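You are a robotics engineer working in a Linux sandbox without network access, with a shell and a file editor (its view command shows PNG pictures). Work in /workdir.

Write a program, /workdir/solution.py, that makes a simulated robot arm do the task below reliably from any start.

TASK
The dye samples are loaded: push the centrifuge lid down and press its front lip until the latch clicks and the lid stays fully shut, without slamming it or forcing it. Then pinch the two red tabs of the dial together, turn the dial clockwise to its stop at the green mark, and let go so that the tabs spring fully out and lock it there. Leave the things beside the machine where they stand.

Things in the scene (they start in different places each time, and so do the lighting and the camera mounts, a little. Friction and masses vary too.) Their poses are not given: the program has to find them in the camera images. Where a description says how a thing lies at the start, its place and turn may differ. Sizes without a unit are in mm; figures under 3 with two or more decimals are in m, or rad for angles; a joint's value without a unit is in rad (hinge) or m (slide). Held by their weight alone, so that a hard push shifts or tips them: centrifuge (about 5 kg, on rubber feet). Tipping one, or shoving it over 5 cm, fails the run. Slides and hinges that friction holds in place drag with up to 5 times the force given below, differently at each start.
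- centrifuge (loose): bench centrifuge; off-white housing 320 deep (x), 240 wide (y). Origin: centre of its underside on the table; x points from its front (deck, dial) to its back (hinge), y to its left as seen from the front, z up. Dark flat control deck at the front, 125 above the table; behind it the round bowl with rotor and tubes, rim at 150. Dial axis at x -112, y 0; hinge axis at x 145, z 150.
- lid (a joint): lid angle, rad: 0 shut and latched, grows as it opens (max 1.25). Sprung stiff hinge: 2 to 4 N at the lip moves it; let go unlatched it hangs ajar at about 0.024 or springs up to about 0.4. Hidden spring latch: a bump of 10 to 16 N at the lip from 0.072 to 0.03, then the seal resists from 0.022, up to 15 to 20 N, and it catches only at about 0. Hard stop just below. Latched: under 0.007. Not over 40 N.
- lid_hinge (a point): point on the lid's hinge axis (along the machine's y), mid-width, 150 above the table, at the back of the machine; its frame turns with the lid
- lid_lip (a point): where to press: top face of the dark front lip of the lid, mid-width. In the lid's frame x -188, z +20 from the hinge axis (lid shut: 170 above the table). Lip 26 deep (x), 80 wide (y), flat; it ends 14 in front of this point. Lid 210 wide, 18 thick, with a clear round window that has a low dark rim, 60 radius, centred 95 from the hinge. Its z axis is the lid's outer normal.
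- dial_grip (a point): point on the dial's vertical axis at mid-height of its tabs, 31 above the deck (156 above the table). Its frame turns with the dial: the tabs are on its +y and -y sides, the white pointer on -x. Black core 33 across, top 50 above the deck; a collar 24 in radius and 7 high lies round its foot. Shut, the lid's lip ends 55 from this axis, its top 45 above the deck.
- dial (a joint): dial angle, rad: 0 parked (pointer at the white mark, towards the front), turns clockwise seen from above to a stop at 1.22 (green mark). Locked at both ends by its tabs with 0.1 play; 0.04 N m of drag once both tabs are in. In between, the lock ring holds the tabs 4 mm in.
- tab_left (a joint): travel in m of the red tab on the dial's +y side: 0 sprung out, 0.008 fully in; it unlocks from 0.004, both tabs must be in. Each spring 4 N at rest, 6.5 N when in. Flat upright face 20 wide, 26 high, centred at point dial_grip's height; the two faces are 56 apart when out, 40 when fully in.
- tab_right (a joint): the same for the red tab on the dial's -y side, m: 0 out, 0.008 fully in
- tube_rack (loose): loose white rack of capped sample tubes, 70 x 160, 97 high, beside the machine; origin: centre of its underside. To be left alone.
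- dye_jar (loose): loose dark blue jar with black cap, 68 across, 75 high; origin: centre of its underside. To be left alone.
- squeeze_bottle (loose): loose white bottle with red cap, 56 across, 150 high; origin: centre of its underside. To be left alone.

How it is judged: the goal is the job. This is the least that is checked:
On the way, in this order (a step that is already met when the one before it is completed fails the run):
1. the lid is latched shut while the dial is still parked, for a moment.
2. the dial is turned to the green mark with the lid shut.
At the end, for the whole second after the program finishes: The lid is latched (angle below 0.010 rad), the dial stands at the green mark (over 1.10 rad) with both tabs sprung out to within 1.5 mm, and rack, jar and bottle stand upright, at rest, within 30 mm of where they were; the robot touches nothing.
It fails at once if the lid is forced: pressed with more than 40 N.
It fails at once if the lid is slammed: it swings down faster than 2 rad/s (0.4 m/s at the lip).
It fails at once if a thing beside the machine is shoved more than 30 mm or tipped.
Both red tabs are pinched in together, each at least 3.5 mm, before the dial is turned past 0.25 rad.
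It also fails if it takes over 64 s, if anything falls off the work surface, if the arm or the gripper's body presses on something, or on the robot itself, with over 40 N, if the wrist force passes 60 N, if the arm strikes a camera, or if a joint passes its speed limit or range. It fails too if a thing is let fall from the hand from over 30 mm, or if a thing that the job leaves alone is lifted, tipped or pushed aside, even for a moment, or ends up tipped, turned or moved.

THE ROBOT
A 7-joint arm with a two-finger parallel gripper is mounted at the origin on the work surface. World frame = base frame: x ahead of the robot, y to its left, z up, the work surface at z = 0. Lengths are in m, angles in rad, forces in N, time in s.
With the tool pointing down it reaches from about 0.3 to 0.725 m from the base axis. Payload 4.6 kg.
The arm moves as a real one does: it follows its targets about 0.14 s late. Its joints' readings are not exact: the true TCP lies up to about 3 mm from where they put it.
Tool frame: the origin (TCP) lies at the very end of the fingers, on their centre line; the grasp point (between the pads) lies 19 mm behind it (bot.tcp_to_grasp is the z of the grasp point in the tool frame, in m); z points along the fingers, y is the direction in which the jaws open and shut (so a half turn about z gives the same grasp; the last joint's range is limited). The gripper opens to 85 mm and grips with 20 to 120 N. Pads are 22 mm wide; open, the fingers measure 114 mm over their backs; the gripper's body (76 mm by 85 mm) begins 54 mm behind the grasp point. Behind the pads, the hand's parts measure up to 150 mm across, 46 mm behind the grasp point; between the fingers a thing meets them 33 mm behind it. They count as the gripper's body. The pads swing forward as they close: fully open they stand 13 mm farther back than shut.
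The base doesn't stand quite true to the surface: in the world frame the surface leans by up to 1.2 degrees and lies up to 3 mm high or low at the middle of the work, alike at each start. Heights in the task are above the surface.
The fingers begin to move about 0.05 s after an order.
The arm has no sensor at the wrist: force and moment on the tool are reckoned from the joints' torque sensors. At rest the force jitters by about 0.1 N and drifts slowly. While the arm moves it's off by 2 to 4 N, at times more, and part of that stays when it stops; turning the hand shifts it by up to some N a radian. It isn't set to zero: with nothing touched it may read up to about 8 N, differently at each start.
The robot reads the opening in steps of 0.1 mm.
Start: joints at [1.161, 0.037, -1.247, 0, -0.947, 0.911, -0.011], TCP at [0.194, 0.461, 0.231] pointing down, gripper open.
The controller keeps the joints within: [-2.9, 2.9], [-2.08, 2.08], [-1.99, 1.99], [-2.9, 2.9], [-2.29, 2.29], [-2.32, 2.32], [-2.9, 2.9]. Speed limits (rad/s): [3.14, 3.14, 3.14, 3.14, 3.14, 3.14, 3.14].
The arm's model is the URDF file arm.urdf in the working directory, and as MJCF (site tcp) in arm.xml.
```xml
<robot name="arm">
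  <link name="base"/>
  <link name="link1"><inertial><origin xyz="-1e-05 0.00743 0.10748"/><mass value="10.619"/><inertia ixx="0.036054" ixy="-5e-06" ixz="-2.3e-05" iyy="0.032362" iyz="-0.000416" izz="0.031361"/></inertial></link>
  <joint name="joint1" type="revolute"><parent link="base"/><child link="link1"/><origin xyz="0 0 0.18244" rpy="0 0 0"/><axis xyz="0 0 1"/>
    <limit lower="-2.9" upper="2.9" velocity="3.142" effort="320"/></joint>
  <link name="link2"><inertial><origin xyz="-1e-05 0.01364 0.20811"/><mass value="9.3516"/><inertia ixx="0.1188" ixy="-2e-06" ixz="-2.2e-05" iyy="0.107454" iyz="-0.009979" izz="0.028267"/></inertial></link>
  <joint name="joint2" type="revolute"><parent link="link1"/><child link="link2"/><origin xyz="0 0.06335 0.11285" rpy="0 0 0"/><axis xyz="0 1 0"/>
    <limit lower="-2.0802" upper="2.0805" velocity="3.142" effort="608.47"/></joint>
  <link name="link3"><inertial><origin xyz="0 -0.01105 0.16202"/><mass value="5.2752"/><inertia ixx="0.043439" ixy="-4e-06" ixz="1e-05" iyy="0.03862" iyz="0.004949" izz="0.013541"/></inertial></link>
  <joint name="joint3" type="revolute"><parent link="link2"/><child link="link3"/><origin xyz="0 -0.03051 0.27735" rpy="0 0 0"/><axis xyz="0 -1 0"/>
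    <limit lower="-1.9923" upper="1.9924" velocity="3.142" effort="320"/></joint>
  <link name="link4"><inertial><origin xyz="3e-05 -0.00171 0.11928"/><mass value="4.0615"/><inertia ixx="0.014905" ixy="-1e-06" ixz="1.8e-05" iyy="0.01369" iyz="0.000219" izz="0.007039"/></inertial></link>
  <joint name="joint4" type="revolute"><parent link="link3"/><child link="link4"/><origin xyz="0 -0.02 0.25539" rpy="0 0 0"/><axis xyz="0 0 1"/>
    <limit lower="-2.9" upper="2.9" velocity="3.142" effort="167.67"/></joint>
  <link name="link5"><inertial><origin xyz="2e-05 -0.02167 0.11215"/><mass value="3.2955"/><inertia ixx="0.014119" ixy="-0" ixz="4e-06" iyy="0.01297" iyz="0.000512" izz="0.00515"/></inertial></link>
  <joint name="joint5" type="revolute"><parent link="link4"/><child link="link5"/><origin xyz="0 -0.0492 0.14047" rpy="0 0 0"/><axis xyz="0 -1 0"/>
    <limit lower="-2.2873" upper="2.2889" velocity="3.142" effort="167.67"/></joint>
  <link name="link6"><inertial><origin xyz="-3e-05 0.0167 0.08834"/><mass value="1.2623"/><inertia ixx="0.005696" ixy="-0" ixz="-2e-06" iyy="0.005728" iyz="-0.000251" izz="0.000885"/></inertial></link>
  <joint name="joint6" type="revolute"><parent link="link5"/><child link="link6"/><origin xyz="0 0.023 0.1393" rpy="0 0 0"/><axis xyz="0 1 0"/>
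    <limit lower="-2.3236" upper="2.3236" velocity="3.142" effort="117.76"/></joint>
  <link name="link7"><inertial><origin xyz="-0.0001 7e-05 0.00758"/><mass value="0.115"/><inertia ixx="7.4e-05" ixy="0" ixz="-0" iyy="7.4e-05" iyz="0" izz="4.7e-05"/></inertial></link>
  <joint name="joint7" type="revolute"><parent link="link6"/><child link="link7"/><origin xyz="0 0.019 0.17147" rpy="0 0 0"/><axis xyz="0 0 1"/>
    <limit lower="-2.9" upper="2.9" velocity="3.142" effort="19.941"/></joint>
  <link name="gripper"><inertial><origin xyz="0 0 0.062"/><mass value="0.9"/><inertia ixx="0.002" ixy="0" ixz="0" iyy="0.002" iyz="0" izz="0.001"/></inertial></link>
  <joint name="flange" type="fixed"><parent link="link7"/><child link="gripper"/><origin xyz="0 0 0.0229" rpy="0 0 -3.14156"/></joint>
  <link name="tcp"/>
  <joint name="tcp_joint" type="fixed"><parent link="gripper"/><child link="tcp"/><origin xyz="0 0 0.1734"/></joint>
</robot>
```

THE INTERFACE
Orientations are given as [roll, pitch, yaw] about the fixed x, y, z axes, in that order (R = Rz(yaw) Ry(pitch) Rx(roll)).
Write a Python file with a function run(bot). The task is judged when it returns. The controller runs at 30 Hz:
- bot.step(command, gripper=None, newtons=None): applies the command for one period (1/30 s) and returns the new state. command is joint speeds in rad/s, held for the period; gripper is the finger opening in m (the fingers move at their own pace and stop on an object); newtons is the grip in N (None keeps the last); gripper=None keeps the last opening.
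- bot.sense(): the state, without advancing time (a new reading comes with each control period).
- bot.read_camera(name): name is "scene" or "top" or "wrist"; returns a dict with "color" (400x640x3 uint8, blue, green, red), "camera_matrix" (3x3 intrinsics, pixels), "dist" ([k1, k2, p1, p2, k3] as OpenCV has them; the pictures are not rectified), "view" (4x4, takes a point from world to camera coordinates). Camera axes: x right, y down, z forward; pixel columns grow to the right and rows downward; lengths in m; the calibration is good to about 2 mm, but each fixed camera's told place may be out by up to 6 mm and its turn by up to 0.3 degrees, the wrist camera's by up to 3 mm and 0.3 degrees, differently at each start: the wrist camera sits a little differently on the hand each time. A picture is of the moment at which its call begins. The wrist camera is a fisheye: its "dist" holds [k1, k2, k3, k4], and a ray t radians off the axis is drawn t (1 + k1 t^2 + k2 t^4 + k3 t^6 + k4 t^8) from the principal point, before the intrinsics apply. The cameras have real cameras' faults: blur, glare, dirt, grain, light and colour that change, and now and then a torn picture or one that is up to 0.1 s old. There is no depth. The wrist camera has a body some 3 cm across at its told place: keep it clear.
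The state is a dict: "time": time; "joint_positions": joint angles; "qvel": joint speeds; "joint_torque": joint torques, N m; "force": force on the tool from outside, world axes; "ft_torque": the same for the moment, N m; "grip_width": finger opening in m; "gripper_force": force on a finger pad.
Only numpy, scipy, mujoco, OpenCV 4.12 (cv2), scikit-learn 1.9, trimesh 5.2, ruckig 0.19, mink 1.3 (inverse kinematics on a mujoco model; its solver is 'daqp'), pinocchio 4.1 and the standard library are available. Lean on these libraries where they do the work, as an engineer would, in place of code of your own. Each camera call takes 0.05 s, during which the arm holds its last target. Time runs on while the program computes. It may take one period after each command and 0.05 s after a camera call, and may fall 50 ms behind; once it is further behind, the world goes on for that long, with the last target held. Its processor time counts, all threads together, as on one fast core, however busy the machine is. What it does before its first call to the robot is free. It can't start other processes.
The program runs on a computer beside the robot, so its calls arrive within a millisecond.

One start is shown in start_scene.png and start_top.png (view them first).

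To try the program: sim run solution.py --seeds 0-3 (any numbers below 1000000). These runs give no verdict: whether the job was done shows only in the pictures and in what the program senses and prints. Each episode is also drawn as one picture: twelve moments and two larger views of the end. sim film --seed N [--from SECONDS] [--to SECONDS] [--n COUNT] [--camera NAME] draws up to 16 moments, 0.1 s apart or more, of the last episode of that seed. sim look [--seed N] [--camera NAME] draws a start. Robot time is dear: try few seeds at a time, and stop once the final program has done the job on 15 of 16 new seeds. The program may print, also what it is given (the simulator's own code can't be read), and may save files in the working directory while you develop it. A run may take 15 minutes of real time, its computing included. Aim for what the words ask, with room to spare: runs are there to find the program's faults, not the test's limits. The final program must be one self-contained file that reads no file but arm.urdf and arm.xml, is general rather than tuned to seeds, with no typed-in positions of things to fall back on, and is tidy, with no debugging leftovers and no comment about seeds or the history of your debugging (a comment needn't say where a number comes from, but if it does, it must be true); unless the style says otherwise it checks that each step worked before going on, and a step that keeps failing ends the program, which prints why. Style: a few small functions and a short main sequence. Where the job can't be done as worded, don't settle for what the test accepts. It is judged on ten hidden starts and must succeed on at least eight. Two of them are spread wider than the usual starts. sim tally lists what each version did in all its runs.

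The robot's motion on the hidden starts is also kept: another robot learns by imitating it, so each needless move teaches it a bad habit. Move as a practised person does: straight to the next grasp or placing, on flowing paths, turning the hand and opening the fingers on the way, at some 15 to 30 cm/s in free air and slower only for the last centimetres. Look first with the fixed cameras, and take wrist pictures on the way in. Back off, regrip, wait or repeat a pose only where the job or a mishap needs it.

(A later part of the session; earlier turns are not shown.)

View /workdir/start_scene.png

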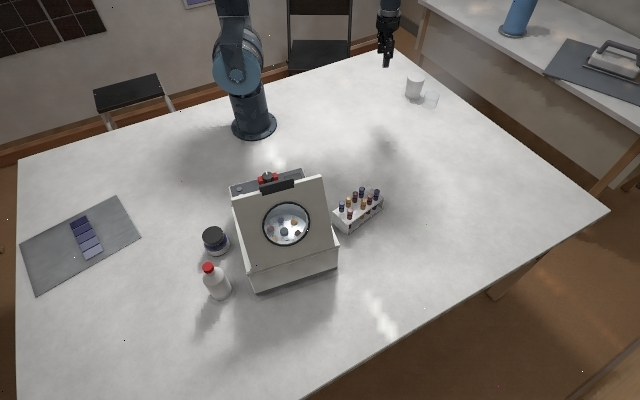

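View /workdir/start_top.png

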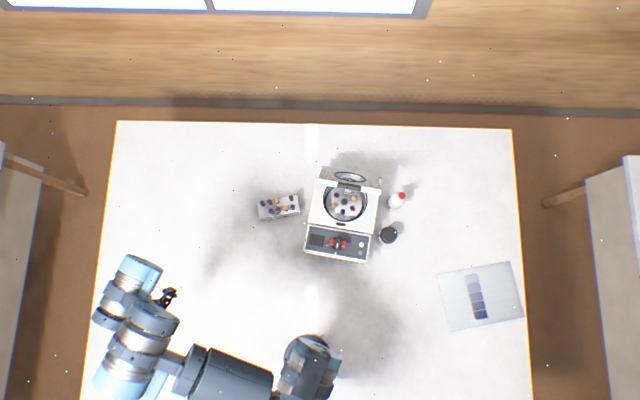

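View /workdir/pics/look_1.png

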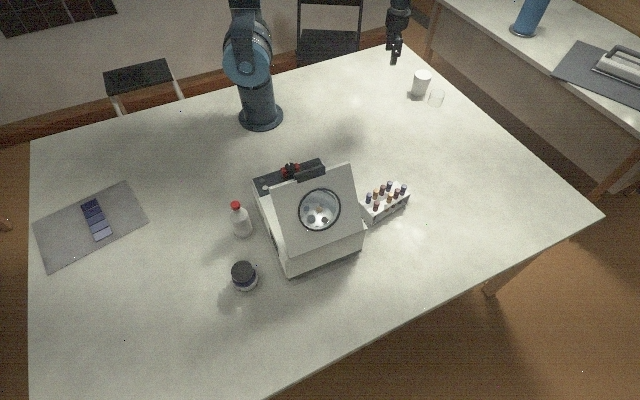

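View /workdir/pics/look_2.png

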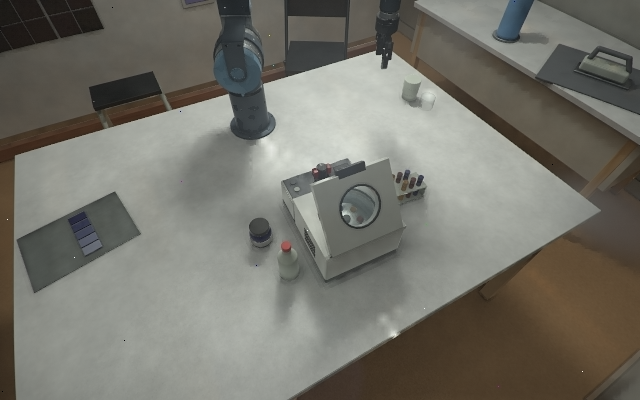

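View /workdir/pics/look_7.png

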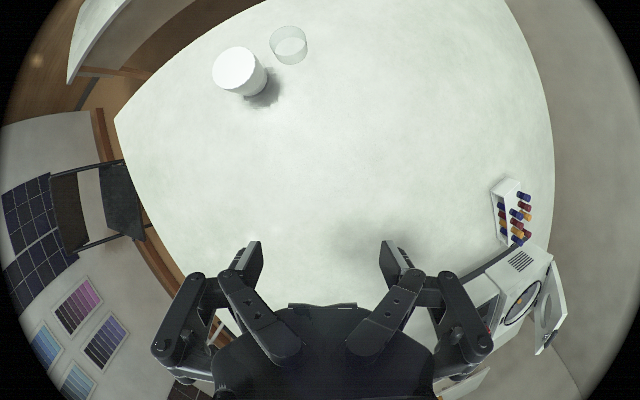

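```bash
cd /workdir; mkdir -p data dev; cat > dev/cap.py <<'E'
import pickle, time, os, numpy as np
def run(bot):
    d={'s':bot.sense()}
    for n in ['top','scene','wrist']:
        d[n]=[bot.read_camera(n) for _ in range(2)]
    k=len([f for f in os.listdir('data') if f.startswith('cap')])
    pickle.dump(d,open(f'data/cap_{time.time():.3f}.pkl','wb'))
    np.set_printoptions(precision=4,suppress=True)
    if k==0:
        print(d['s'], bot.tcp_to_grasp, [a for a in dir(bot) if a[0]!='_'])
        for n in ['top','scene','wrist']:
            c=d[n][0]; print(n,c['camera_matrix'],c['dist'],np.linalg.inv(c['view']),c.keys())
E
time sim run dev/cap.py --seeds 0-11; ls data
```

```text
seed 0: ran (1.6 s)
  peaks (forces smoothed over 0.04 s; joint_speed as a share of its limit): {'wrist_N': 0.04, 'joint_speed': 0.0}
seed 1: ran (1.6 s)
  peaks (forces smoothed over 0.04 s; joint_speed as a share of its limit): {'wrist_N': 0.04, 'joint_speed': 0.0}
seed 2: ran (1.6 s)
  peaks (forces smoothed over 0.04 s; joint_speed as a share of its limit): {'wrist_N': 0.04, 'joint_speed': 0.0}
seed 3: ran (1.6 s)
  peaks (forces smoothed over 0.04 s; joint_speed as a share of its limit): {'wrist_N': 0.04, 'joint_speed': 0.0}
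  printed:
    {'time': 0.0, 'joint_positions': array([ 1.1607,  0.0371, -1.247 ,  0.0001, -0.9472,  0.9107, -0.0113]), 'qvel': array([-0.    , -0.0001,  0.0002, -0.0008,  0.0005, -0.0007,  0.0002]), 'joint_torque': array([  0.476 , -53.6348,  51.3505,  -2.1561,   6.6351,   0.3444,
             0.0171]), 'force': array([0.9856, 0.8043, 1.6708]), 'ft_torque': array([ 0.106 , -0.1047, -0.0169]), 'gripper_force': 0.0, 'grip_width': 0.085386} -0.0187 ['PlanningError', 'read_camera', 'sense', 'step', 'tcp_to_grasp']
    top [[391.42   0.   319.06]
     [  0.   390.97 198.53]
     [  0.     0.     1.  ]] [-0.0547  0.0615  0.0004  0.0008 -0.0205] [[ 0.0231 -0.9838  0.178   0.3196]
     [-0.9996 -0.0251 -0.009   0.0031]
     [ 0.0133 -0.1777 -0.984   1.5807]
     [ 0.      0.      0.      1.    ]] dict_keys(['color', 'camera_matrix', 'dist', 'view'])
    scene [[339.4    0.   316.53]
     [  0.   338.48 192.51]
     [  0.     0.     1.  ]] [ 0.057 -0.05   0.     0.     0.   ] [[ 0.4374  0.7142 -0.5465  1.1058]
     [ 0.8991 -0.361   0.2477 -0.2676]
     [-0.0204 -0.5997 -0.8     0.9412]
     [ 0.      0.      0.      1.    ]] dict_keys(['color', 'camera_matrix', 'dist', 'view'])
    wrist [[213.    0.  319.5]
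     [  0.  213.1 199.5]
     [  0.    0.    1. ]] [-0.0129 -0.0052  0.      0.    ] [[ 0.9218 -0.3688 -0.1195  0.2245]
     [-0.3877 -0.8762 -0.2863  0.5345]
     [ 0.0009  0.3102 -0.9507  0.3741]
     [ 0.      0.      0.      1.    ]] dict_keys(['color', 'camera_matrix', 'dist', 'view'])
seed 4: ran (1.6 s)
  peaks (forces smoothed over 0.04 s; joint_speed as a share of its limit): {'wrist_N': 0.04, 'joint_speed': 0.0}
seed 5: ran (1.6 s)
  peaks (forces smoothed over 0.04 s; joint_speed as a share of its limit): {'wrist_N': 0.04, 'joint_speed': 0.0}
seed 6: ran (1.6 s)
  peaks (forces smoothed over 0.04 s; joint_speed as a share of its limit): {'wrist_N': 0.04, 'joint_speed': 0.0}
seed 7: ran (1.6 s)
  peaks (forces smoothed over 0.04 s; joint_speed as a share of its limit): {'wrist_N': 0.04, 'joint_speed': 0.0}
seed 8: ran (1.6 s)
  peaks (forces smoothed over 0.04 s; joint_speed as a share of its limit): {'wrist_N': 0.04, 'joint_speed': 0.0}
seed 9: ran (1.6 s)
  peaks (forces smoothed over 0.04 s; joint_speed as a share of its limit): {'wrist_N': 0.04, 'joint_speed': 0.0}
seed 10: ran (1.6 s)
  peaks (forces smoothed over 0.04 s; joint_speed as a share of its limit): {'wrist_N': 0.04, 'joint_speed': 0.0}
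seed 11: ran (1.6 s)
  peaks (forces smoothed over 0.04 s; joint_speed as a share of its limit): {'wrist_N': 0.04, 'joint_speed': 0.0}
12 run
cap_1799215980.388.pkl
cap_1799215980.753.pkl
cap_1799215980.862.pkl
cap_1799215980.989.pkl
cap_1799216002.666.pkl
cap_1799216003.193.pkl
cap_1799216007.565.pkl
cap_1799216008.498.pkl
cap_1799216028.131.pkl
cap_1799216030.025.pkl
cap_1799216034.184.pkl
cap_1799216034.191.pkl

real	1m18.115s
user	0m0.082s
sys	0m0.043s
```

```bash
cd /workdir; cat > dev/mont.py <<'E'
import pickle,glob,cv2,numpy as np
fs=sorted(glob.glob('data/cap*'))
for n,box in [('top',(230,120,430,300)),('scene',(200,130,440,330))]:
    ims=[]
    for f in fs:
        d=pickle.load(open(f,'rb')); im=d[n][0]['color'][box[1]:box[3],box[0]:box[2]]
        ims.append(cv2.resize(im,None,fx=2.4 if n=='top' else 2,fy=2.4 if n=='top' else 2,interpolation=cv2.INTER_CUBIC))
    cv2.imwrite(f'pics/m_{n}.png',np.vstack([np.hstack(ims[i:i+4]) for i in range(0,12,4)]))
for f in fs:
    d=pickle.load(open(f,'rb')); print(np.linalg.inv(d['top'][0]['view'])[:3,3].round(3),np.linalg.inv(d['scene'][0]['view'])[:3,3].round(3),np.linalg.inv(d['wrist'][0]['view'])[:3,3].round(4), d['s']['force'].round(1))
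E
python dev/mont.py
```

View /workdir/pics/m_top.png

View /workdir/pics/m_scene.png

```text
[0.32  0.003 1.581] [ 1.106 -0.268  0.941] [0.2245 0.5345 0.3741] [1.  0.8 1.7]
[0.307 0.02  1.58 ] [ 1.107 -0.252  0.94 ] [0.2245 0.5345 0.3741] [-0.1  0.1 -2.1]
[ 0.313 -0.008  1.554] [ 1.087 -0.258  0.954] [0.2245 0.5345 0.3741] [ 1.6  1.3 -2.1]
[0.295 0.003 1.575] [ 1.09  -0.28   0.916] [0.2245 0.5345 0.3741] [-0.3 -2.5 -0.6]
[0.305 0.014 1.565] [ 1.094 -0.271  0.94 ] [0.2245 0.5345 0.3741] [-0.4 -1.3 -0.5]
[ 0.296 -0.01   1.578] [ 1.103 -0.243  0.94 ] [0.2245 0.5345 0.3741] [-3.4 -1.  -0.6]
[ 0.292 -0.007  1.559] [ 1.082 -0.276  0.915] [0.2245 0.5345 0.3741] [ 0.6 -1.5 -0. ]
[ 0.332 -0.011  1.568] [ 1.089 -0.264  0.947] [0.2245 0.5345 0.3741] [0.  2.3 0.1]
[0.305 0.002 1.579] [ 1.095 -0.252  0.927] [0.2245 0.5345 0.3741] [-0.6 -0.3  0. ]
[0.327 0.011 1.57 ] [ 1.121 -0.26   0.915] [0.2245 0.5345 0.3741] [-0.4 -1.   1.8]
[ 0.302 -0.005  1.585] [ 1.082 -0.242  0.939] [0.2245 0.5345 0.3741] [-1.4  1.3 -1.7]
[ 0.332 -0.007  1.585] [ 1.09  -0.253  0.938] [0.2245 0.5345 0.3741] [1.3 3.  1.7]
```

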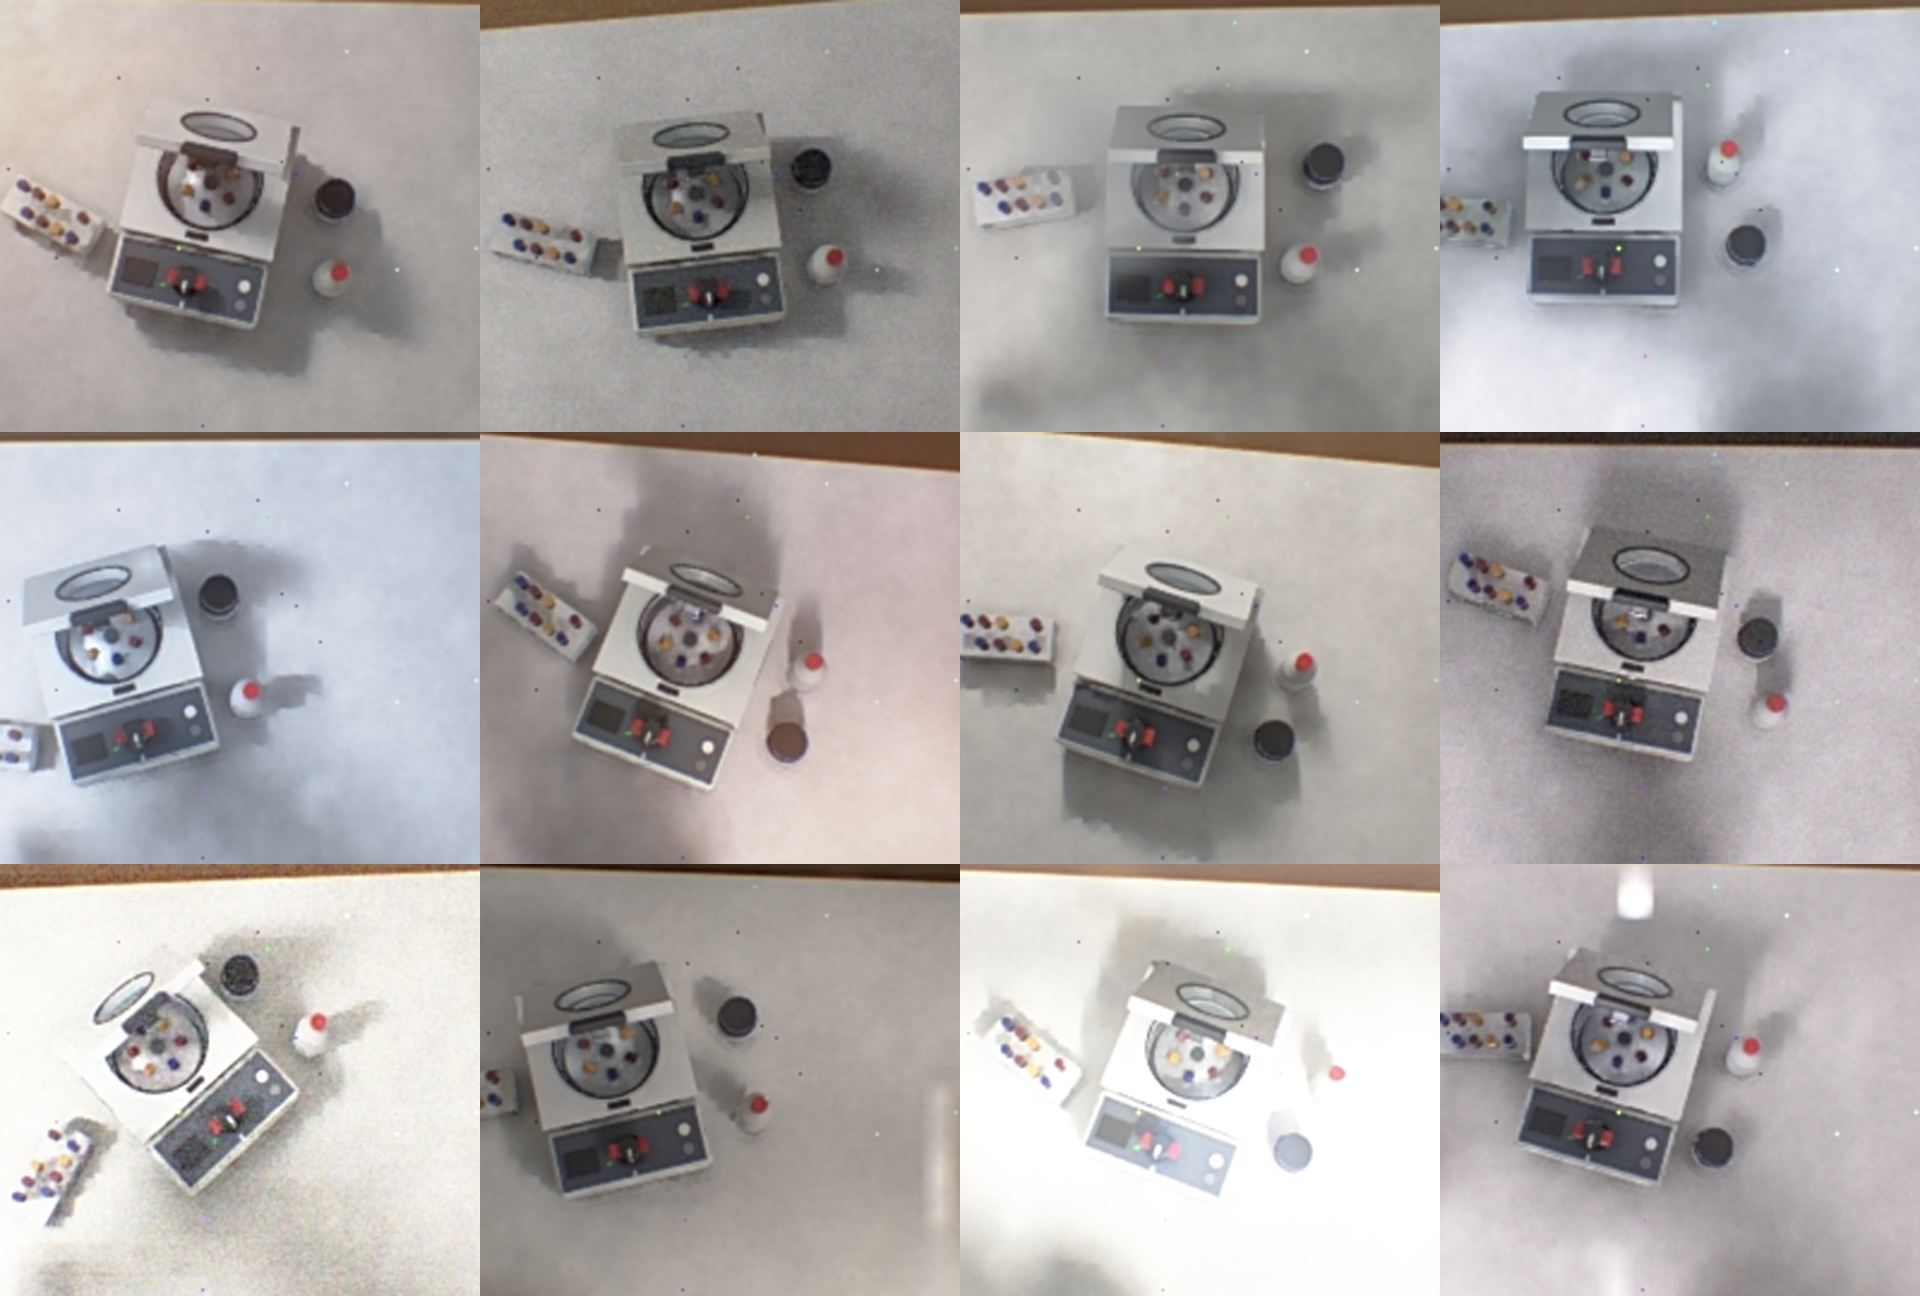

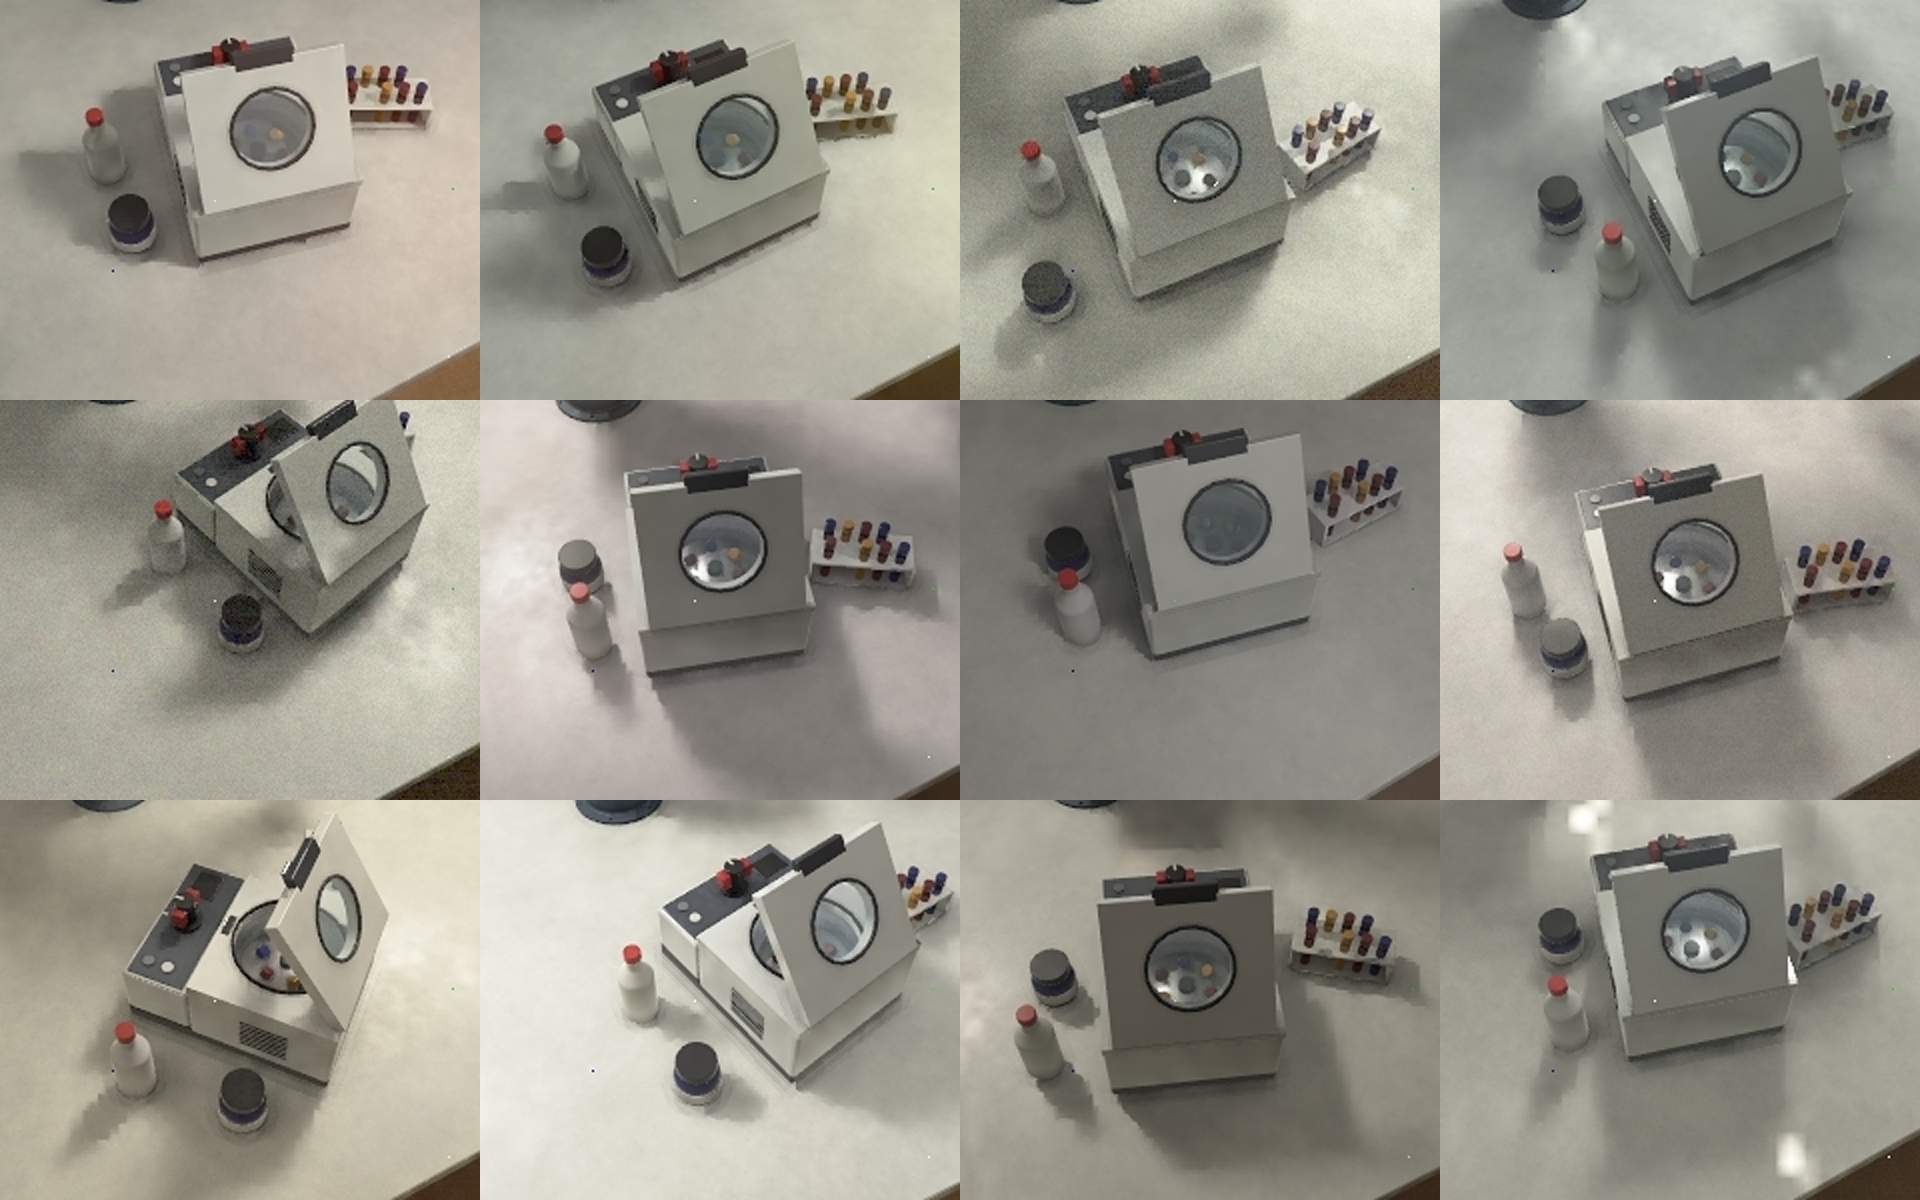

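```bash
cd /workdir; cat > dev/rect.py <<'E'
import pickle,glob,cv2,numpy as np
from scipy.optimize import minimize
from scipy.ndimage import map_coordinates
def project(c,P):
    p=P@c['view'][:3,:3].T+c['view'][:3,3]
    return cv2.projectPoints(p.reshape(-1,1,3),np.zeros(3),np.zeros(3),c['camera_matrix'],np.array(c['dist']))[0].reshape(P.shape[:-1]+(2,))
def ortho(c,x,y,yaw,z,xs,ys):
    X,Y=np.meshgrid(xs,ys,indexing='ij'); C,S=np.cos(yaw),np.sin(yaw)
    uv=project(c,np.stack([x+C*X-S*Y,y+S*X+C*Y,X*0+z],-1)).astype('f')
    return cv2.remap(c['color'],uv[...,0],uv[...,1],cv2.INTER_CUBIC)
if __name__=='__main__':
  acc=[];acc2=[];poses=[]
  for f in sorted(glob.glob('data/cap*')):
    c=pickle.load(open(f,'rb'))['top'][0]
    xs=np.arange(.25,.6,.002);ys=np.arange(-.3,.3,.002)
    im=ortho(c,0,0,0,.125,xs,ys); g=cv2.GaussianBlur(im.mean(2).astype('f'),(0,0),1)
    best=(-1,)
    for yaw in np.arange(-.9,.9,.01):
        X,Y=np.meshgrid(*[np.arange(-65,66)*.002]*2,indexing='ij');u=np.cos(yaw)*X+np.sin(yaw)*Y;v=-np.sin(yaw)*X+np.cos(yaw)*Y
        i=(abs(u)<.04)&(abs(v)<.11);o=(abs(u)<.046)&(abs(v)<.116)&~i; i&=~((abs(u)<.034)&(abs(v)<.104))
        r=cv2.filter2D(np.log(g+5),-1,(o/o.sum()-i/i.sum()).astype('f'));k=np.unravel_index(r.argmax(),r.shape)
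        if r.max()>best[0]:best=(r.max(),xs[k[0]],ys[k[1]],yaw)
    print(np.round(best,3));poses.append(best[1:])
    acc.append(ortho(c,*best[1:],.125,np.arange(.3,-.1,-.0005),np.arange(.15,-.15,-.0005)))
    acc2.append(ortho(c,*best[1:],.15,np.arange(.3,-.1,-.0005),np.arange(.15,-.15,-.0005)))
  cv2.imwrite('pics/avg.png',np.hstack([np.mean(acc,0),np.mean(acc2,0)]).astype('uint8'))
E
python dev/rect.py
```

View /workdir/pics/avg.png

```text
[ 0.33   0.456  0.026 -0.2  ]
[ 0.358  0.446 -0.04   0.04 ]
[ 0.353  0.454 -0.046 -0.03 ]
[ 0.32   0.482  0.064 -0.05 ]
[0.326 0.422 0.088 0.26 ]
[ 0.387  0.424  0.034 -0.29 ]
[ 0.333  0.424  0.03  -0.23 ]
[ 0.402  0.466  0.006 -0.19 ]
[ 0.32   0.508 -0.04   0.7  ]
[0.412 0.45  0.052 0.26 ]
[ 0.155  0.45   0.    -0.32 ]
[ 0.389  0.45   0.05  -0.26 ]
```

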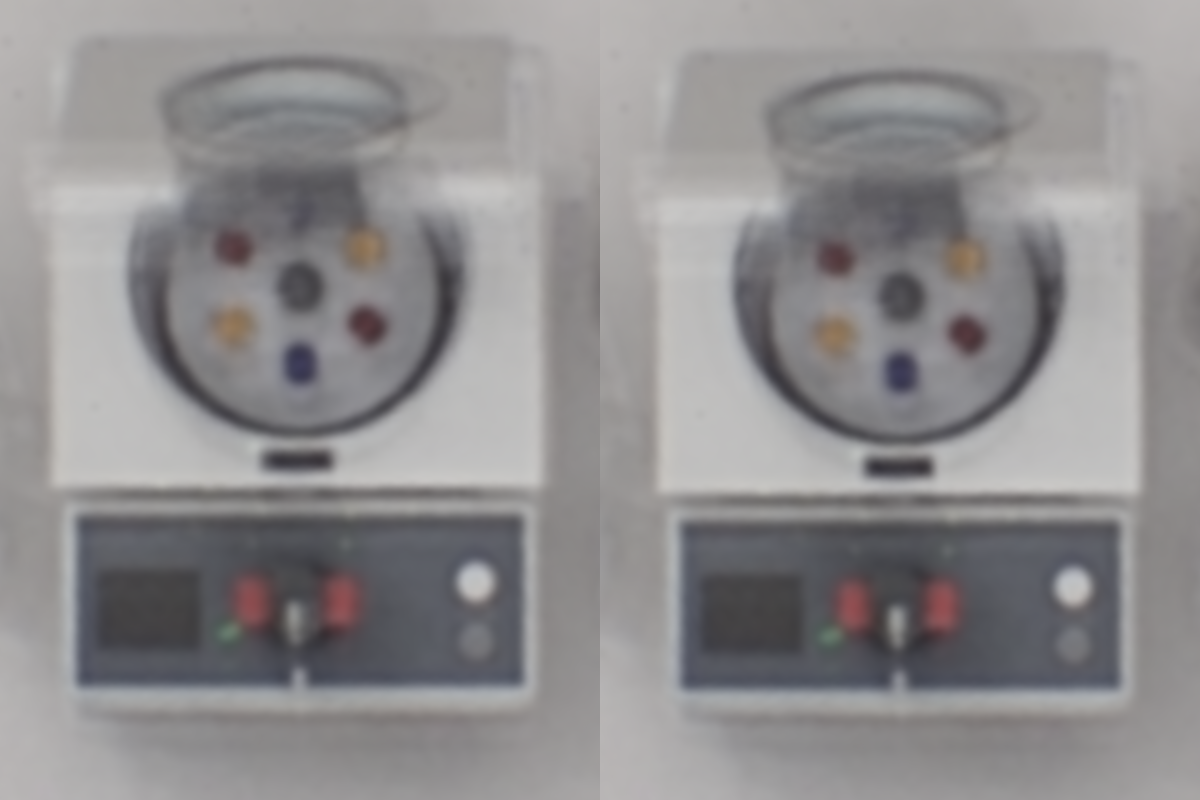

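```bash
cd /workdir; cat > dev/vis.py <<'E'
import cv2, numpy as np
from scipy.optimize import least_squares
from scipy.spatial.transform import Rotation
HINGE=np.array([.145,0,.150]); DIAL=np.array([-.112,0,.156]); DECK_Z=.125
def on_machine(pose,p):
    return Rotation.from_euler('z',pose[3]).apply(p)+pose[:3]
def on_lid(pose,p):
    return on_machine(pose,Rotation.from_euler('y',pose[4]).apply(p)+HINGE)
def project(c,P):
    p=(P.reshape(-1,3)@c['view'][:3,:3].T+c['view'][:3,3])[None]
    f=cv2.fisheye.projectPoints if len(c['dist'])==4 else cv2.projectPoints
    return f(p,np.zeros(3),np.zeros(3),c['camera_matrix'],np.array(c['dist'],float))[0].reshape(P.shape[:-1]+(2,))
def sample(im,uv):
    uv=uv.astype('f'); return cv2.remap(im,uv[...,0],uv[...,1],cv2.INTER_LINEAR,borderMode=cv2.BORDER_REPLICATE)
def rect(c,h,n):
    pts=[];out=[]
    for ax in (0,1):
        for sg in (-1,1):
            p=np.zeros((n[ax],3));p[:,ax]=sg*h[ax];p[:,1-ax]=np.linspace(-.85,.85,n[ax])*h[1-ax]
            pts.append(p+c);out.append(np.tile(np.eye(3)[ax]*sg,(n[ax],1)))
    pts=np.vstack(pts);return np.stack([pts,pts+.001*np.vstack(out)])
t=np.linspace(0,2*np.pi,48,endpoint=False);u=np.stack([np.cos(t),np.sin(t),0*t],1)
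RING=np.stack([u*r+[-.095,0,.020] for r in (.060,.061)])
DECK=rect([-.112,0,.125],(.043,.112),(20,10))
def edges(pose):
    return np.concatenate([on_machine(pose,DECK.reshape(-1,3)).reshape(2,-1,3),on_lid(pose,RING.reshape(-1,3)).reshape(2,-1,3)],1)
def find_deck(c):
    st=.004; X,Y=np.meshgrid(np.arange(.2,.8,st),np.arange(-.45,.45,st),indexing='ij')
    im=np.log(sample(c['color'],project(c,np.stack([X,Y,0*X+DECK_Z],-1))).astype('f')+10)
    g=im.mean(2);red=im[...,2]-im[...,1]
    a,b=np.mgrid[-33:34,-33:34]*st;best=(-1,)
    for yaw in np.arange(-1.3,1.3,.04):
        u=abs(np.cos(yaw)*a+np.sin(yaw)*b);v=abs(-np.sin(yaw)*a+np.cos(yaw)*b)
        d=np.maximum(u-.043,v-.112);i=(d<0)&(d>-.01);o=(d>0)&(d<.008);tab=(u<.012)&(v>.014)&(v<.03)
        r=cv2.filter2D(g,-1,o/o.sum()-i/i.sum())+cv2.filter2D(red,-1,tab/tab.sum()-i/i.sum());k=np.unravel_index(r.argmax(),r.shape)
        if r[k]>best[0]:best=(r[k],X[k],Y[k],yaw)
    s,x,y,yaw=best
    return np.array([x+.112*np.cos(yaw),y+.112*np.sin(yaw),0,yaw,0]),s
def grey(c): return np.log(cv2.GaussianBlur(c['color'].mean(2,dtype='f'),(0,0),.7)+10)
def find_lid(c,pose):
    g=grey(c);sh=np.mgrid[-6:7,-6:7].reshape(2,-1).T[:,None];best=(-1,)
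    for a in np.arange(0,1.3,.025):
        p=np.r_[pose[:4],a]
        i,o,w=[sample(g,project(c,on_lid(p,u*r+[-.095,0,.02]))+sh) for r in (.057,.066,.048)]
        s=(np.minimum(o,w)-i).mean(1)
        if s.max()>best[0]:best=(s.max(),a,sh[s.argmax(),0])
    return best
def draw(c,pose,k=4,E=None):
    uv=project(c,(E or edges)(pose)[0]);im=cv2.resize(c['color'],None,fx=k,fy=k,interpolation=cv2.INTER_CUBIC)
    for p in uv: cv2.circle(im,tuple(((p+.5)*k-.5).round().astype(int).tolist()),1,(0,255,0),-1)
    return im,uv
if __name__=='__main__':
    import glob,pickle,time
    acc=[]
    for f in sorted(glob.glob('data/cap*')):
        d=pickle.load(open(f,'rb'));t0=time.time();p,s=find_deck(d['top'][0]);t1=time.time()
        b=find_lid(d['scene'][0],p);print(p.round(3),round(s,2),b,find_lid(d['top'][0],p),round(t1-t0,2))
        p[4]=b[1];c=d['scene'][0]
        X,Y=np.meshgrid(np.arange(-.23,.03,.0005),np.arange(-.13,.13,.0005),indexing='ij')
        acc.append(sample(c['color'],project(c,on_lid(p,np.stack([X,Y,0*X+.02],-1).reshape(-1,3))).reshape(X.shape+(2,))+b[2]))
    cv2.imwrite('pics/avg.png',np.hstack([np.mean(acc,0),acc[0],acc[8]]).astype('uint8'))
    w=[pickle.load(open(f,'rb'))['wrist'][0]['color'][220:330,200:440] for f in sorted(glob.glob('data/cap*'))]
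    cv2.imwrite('pics/w.png',cv2.resize(np.vstack([np.hstack(w[i:i+3]) for i in range(0,12,3)]),None,fx=2.5,fy=2.5))
E
python dev/vis.py; python -c "
import mujoco,numpy as np,pickle,glob
np.set_printoptions(precision=4,suppress=True)
m=mujoco.MjModel.from_xml_path('arm.xml');d=mujoco.MjData(m);D=pickle.load(open(sorted(glob.glob('data/cap*'))[0],'rb'));d.qpos[:]=D['s']['joint_positions'];mujoco.mj_forward(m,d)
T=np.eye(4);T[:3,:3]=d.site_xmat[0].reshape(3,3);T[:3,3]=d.site_xpos[0];print(T);print(np.linalg.inv(D['wrist'][0]['view']@T))"
```

View /workdir/pics/avg.png

View /workdir/pics/w.png

```text
[ 0.55  0.01  0.   -0.18  0.  ] 0.79 (np.float32(0.17931442), np.float64(1.1500000000000001), array([-2, -4])) (np.float32(0.038061958), np.float64(0.07500000000000001), array([-4,  5])) 0.79
[ 0.556 -0.04   0.     0.02   0.   ] 0.99 (np.float32(0.2824595), np.float64(1.125), array([-1, -6])) (np.float32(0.11006391), np.float64(0.05), array([-5,  6])) 0.79
[ 0.564 -0.048  0.    -0.02   0.   ] 0.98 (np.float32(0.41737095), np.float64(1.05), array([-4, -5])) (np.float32(0.1289207), np.float64(0.025), array([4, 6])) 0.66
[ 0.592  0.059  0.    -0.06   0.   ] 0.88 (np.float32(0.3272027), np.float64(1.0), array([-3,  2])) (np.float32(0.100461654), np.float64(0.0), array([4, 6])) 0.73
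[0.528 0.119 0.    0.26  0.   ] 0.79 (np.float32(0.29850265), np.float64(1.0250000000000001), array([-3,  0])) (np.float32(0.105302475), np.float64(0.0), array([-1,  6])) 0.94
[ 0.531  0.001  0.    -0.3    0.   ] 0.93 (np.float32(0.4412731), np.float64(1.125), array([ 2, -3])) (np.float32(0.036729783), np.float64(0.0), array([-5,  2])) 0.77
[ 0.533  0.006  0.    -0.22   0.   ] 0.95 (np.float32(0.13911964), np.float64(1.175), array([-1, -6])) (np.float32(0.02063928), np.float64(0.8), array([ 1, -1])) 0.78
[ 0.574 -0.01   0.    -0.18   0.   ] 1.09 (np.float32(0.37897405), np.float64(0.9750000000000001), array([-1, -2])) (np.float32(0.18064666), np.float64(0.8500000000000001), array([1, 0])) 0.77
[0.594 0.03  0.    0.7   0.   ] 0.86 (np.float32(0.17529173), np.float64(1.05), array([-3, -3])) (np.float32(0.056928564), np.float64(0.07500000000000001), array([5, 6])) 0.82
[0.56  0.083 0.    0.26  0.   ] 1.08 (np.float32(0.40141788), np.float64(1.05), array([-1,  1])) (np.float32(0.095791936), np.float64(0.0), array([-3,  6])) 0.83
[ 0.559 -0.031  0.    -0.3    0.   ] 0.38 (np.float32(0.55713934), np.float64(0.4), array([-1,  5])) (np.float32(0.083616465), np.float64(0.07500000000000001), array([-4,  6])) 0.77
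[ 0.56   0.025  0.    -0.26   0.   ] 0.96 (np.float32(0.3676741), np.float64(1.125), array([ 0, -3])) (np.float32(0.101358496), np.float64(0.0), array([5, 6])) 0.82
[[ 0.3883  0.9215 -0.0002  0.1941]
 [ 0.9215 -0.3883 -0.0004  0.4607]
 [-0.0005 -0.0001 -1.      0.2311]
 [ 0.      0.      0.      1.    ]]
[[ 0.0007 -0.9508 -0.3098  0.0798]
 [ 1.      0.0004  0.0011 -0.0007]
 [-0.0009 -0.3098  0.9508 -0.143 ]
 [ 0.      0.      0.      1.    ]]
```

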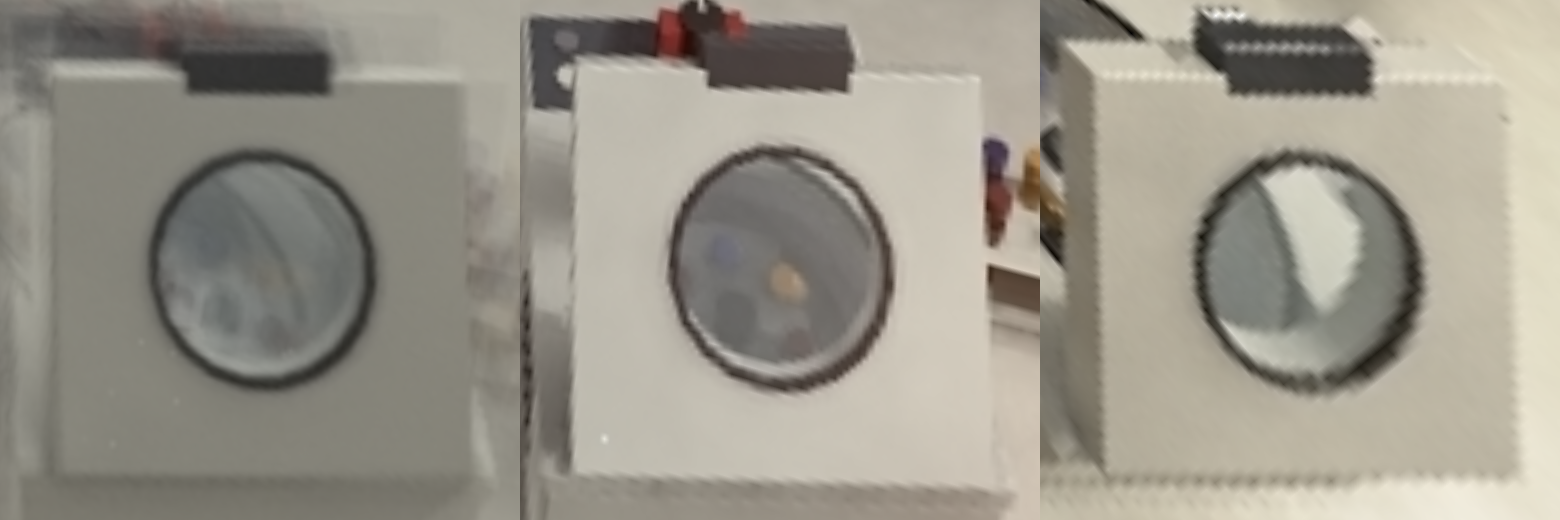

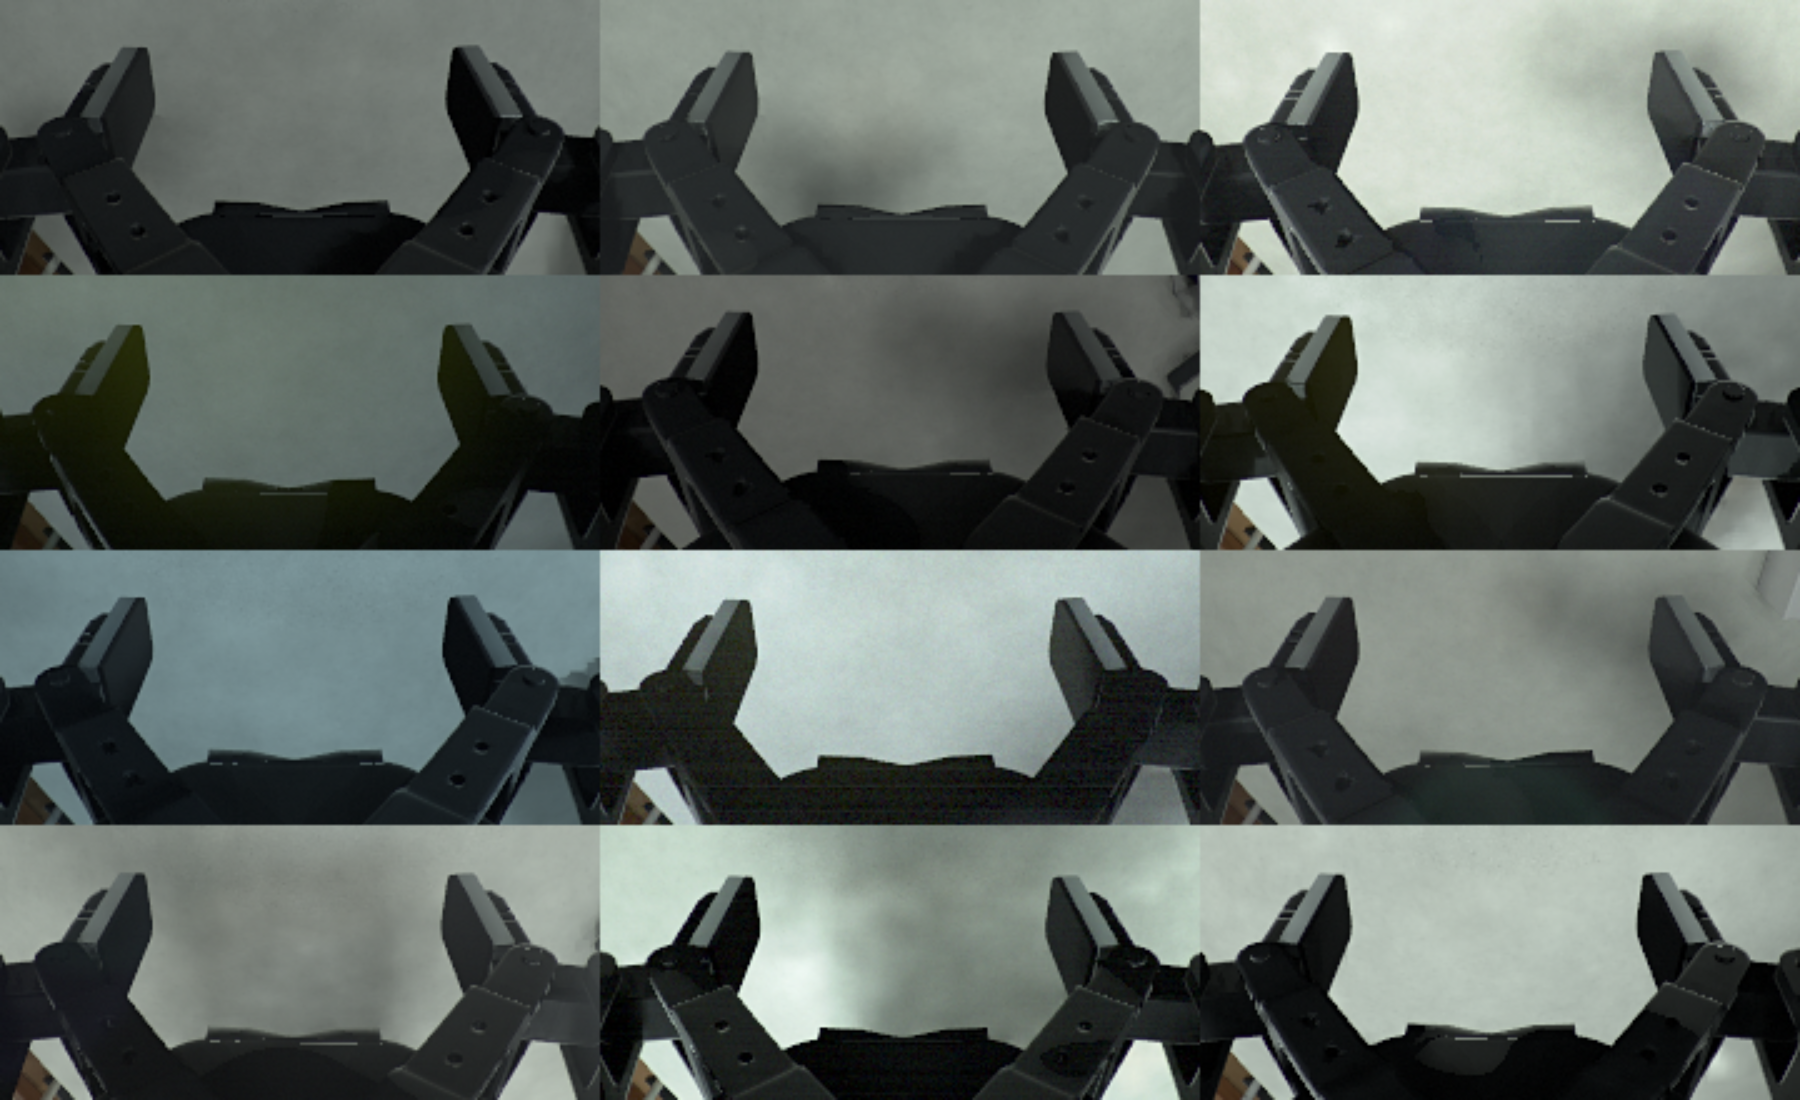

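```bash
cd /workdir; cat > dev/wrap.py <<'E'


import pickle as _pk, time as _t
_run=run
class _Log:
    def __init__(s,b): s.b=b; s.steps=[]; s.pics=[]; s.tcp_to_grasp=b.tcp_to_grasp
    def sense(s): return s.b.sense()
    def step(s,c,gripper=None,newtons=None):
        st=s.b.step(c,gripper=gripper,newtons=newtons); s.steps.append(dict(st,cmd=np.array(c),g=gripper)); return st
    def read_camera(s,n):
        st=s.b.sense(); c=s.b.read_camera(n); s.pics.append(dict(c,name=n,state=st)); return c
def run(bot):
    L=_Log(bot)
    try: _run(L)
    finally:
        f=f'data/log_{_t.time():.3f}.pkl'; _pk.dump((L.steps,L.pics),open(f,'wb')); print(f)
E
cat > dev/motion.py <<'E'
import mink, mujoco
from scipy.interpolate import BPoly
DT=1/30
class Arm:
    def __init__(self,bot):
        self.bot=bot; m=mujoco.MjModel.from_xml_path('arm.xml')
        self.state=bot.sense(); q=self.state['joint_positions']
        self.target=mink.Configuration(m,q); self.actual=mink.Configuration(m,q)
        self.hand=mink.FrameTask('tcp','site',1.0,0.3,lm_damping=1e-3)
        self.posture=mink.PostureTask(m,np.array([0,1,1,3,1,1,0])*2e-3,gain=.02); self.posture.set_target(q)
        self.limits=[mink.ConfigurationLimit(m)]
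        self.pose=self.where()
    def where(self):
        self.actual.update(self.state['joint_positions']);T=self.actual.get_transform_frame_to_world('tcp','site').as_matrix()
        return np.r_[T[:3,3],np.arctan2(T[0,1],-T[1,1]),np.arcsin(T[2,0])]
    def step(self,pose,**grip):
        R=Rotation.from_euler('xyz',[np.pi,-pose[4],pose[3]]).as_matrix()
        self.hand.set_target(mink.SE3.from_rotation_and_translation(mink.SO3.from_matrix(R),pose[:3]))
        q=self.target.q
        for _ in range(2):
            self.target.integrate_inplace(mink.solve_ik(self.target,[self.hand,self.posture],DT,'daqp',limits=self.limits),DT)
        self.pose=np.array(pose); self.state=self.bot.step((self.target.q-q)/DT,**grip)
    def line(self,goal,T,**g):
        a=self.pose;n=int(T*30)
        for i in range(1,n+1):
            s=i/n;self.step(a+(goal-a)*s*s*(3-2*s),**g)
E
cat > dev/survey_main.py <<'E'
def tip(p,a):
    q=np.r_[p[:4],a];tilt=.25*max(a,0)
    c=on_lid(q,np.array([-.186-.010*max(0,1-a/1.0),0,.020]))
    return np.r_[c+.011*np.array([np.cos(tilt)*np.cos(p[3]),np.cos(tilt)*np.sin(p[3]),np.sin(tilt)]),p[3],tilt]
def run(bot):
    arm=Arm(bot);top=bot.read_camera('top');sc=bot.read_camera('scene');bot.read_camera('wrist')
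    p,s=find_deck(top);print(p,bot.sense()['time'])
    def snap():
        arm.line(arm.pose,.5);bot.read_camera('wrist')
    g=tip(p,1.35);up=g+[0,0,.05,0,0]
    arm.line(np.r_[(arm.pose[:2]+g[:2])/2,.42,(arm.pose[3]+g[3])/2,.1],1.5,gripper=0.,newtons=60);snap()
    arm.line(up,1.5);snap();arm.line(g,.7);snap()
    f0=arm.state['force'][2]
    for i,a in enumerate(np.arange(1.35,.13,-.012)):
        arm.step(tip(p,a))
        if i%25==24: bot.read_camera('wrist')
    snap()
    while a>-.06 and arm.state['force'][2]-f0<27:
        a-=.001;arm.step(tip(p,a))
    print(a);snap()
    for _ in range(40): a+=.001;arm.step(tip(p,a))
    snap()
    arm.line(arm.pose+[0,0,.025,0,0],.6,gripper=.075);snap()
    arm.line(np.r_[on_machine(p,DIAL+[0,0,.035]),p[3],0],.8);snap()
E
sed '/^if __name__/,$d' dev/vis.py | cat - dev/motion.py dev/survey_main.py dev/wrap.py > dev/survey.py; sim run dev/survey.py --seeds 0-1
```

```text
seed 0: ran (21.42 s, 0.11 s of it while the program computed)
  peaks (forces smoothed over 0.04 s; joint_speed as a share of its limit): {'wrist_N': 34.33, 'joint_speed': 0.25}
  printed:
    [ 0.5639776  -0.04823985  0.         -0.02        0.        ] 0.2583
    -0.02500000000000112
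    data/log_1799216382.947.pkl
seed 1: ran (21.75 s, 0.13 s of it while the program computed)
  peaks (forces smoothed over 0.04 s; joint_speed as a share of its limit): {'wrist_N': 32.04, 'joint_speed': 0.22}
  printed:
    [ 0.59179846  0.05928403  0.         -0.06        0.        ] 0.2833
    -0.03400000000000113
    data/log_1799216381.092.pkl
seed 0 drawn, picture: /workdir/pics/film_14_0.png
seed 1 drawn, picture: /workdir/pics/film_14_1.png
2 run
```

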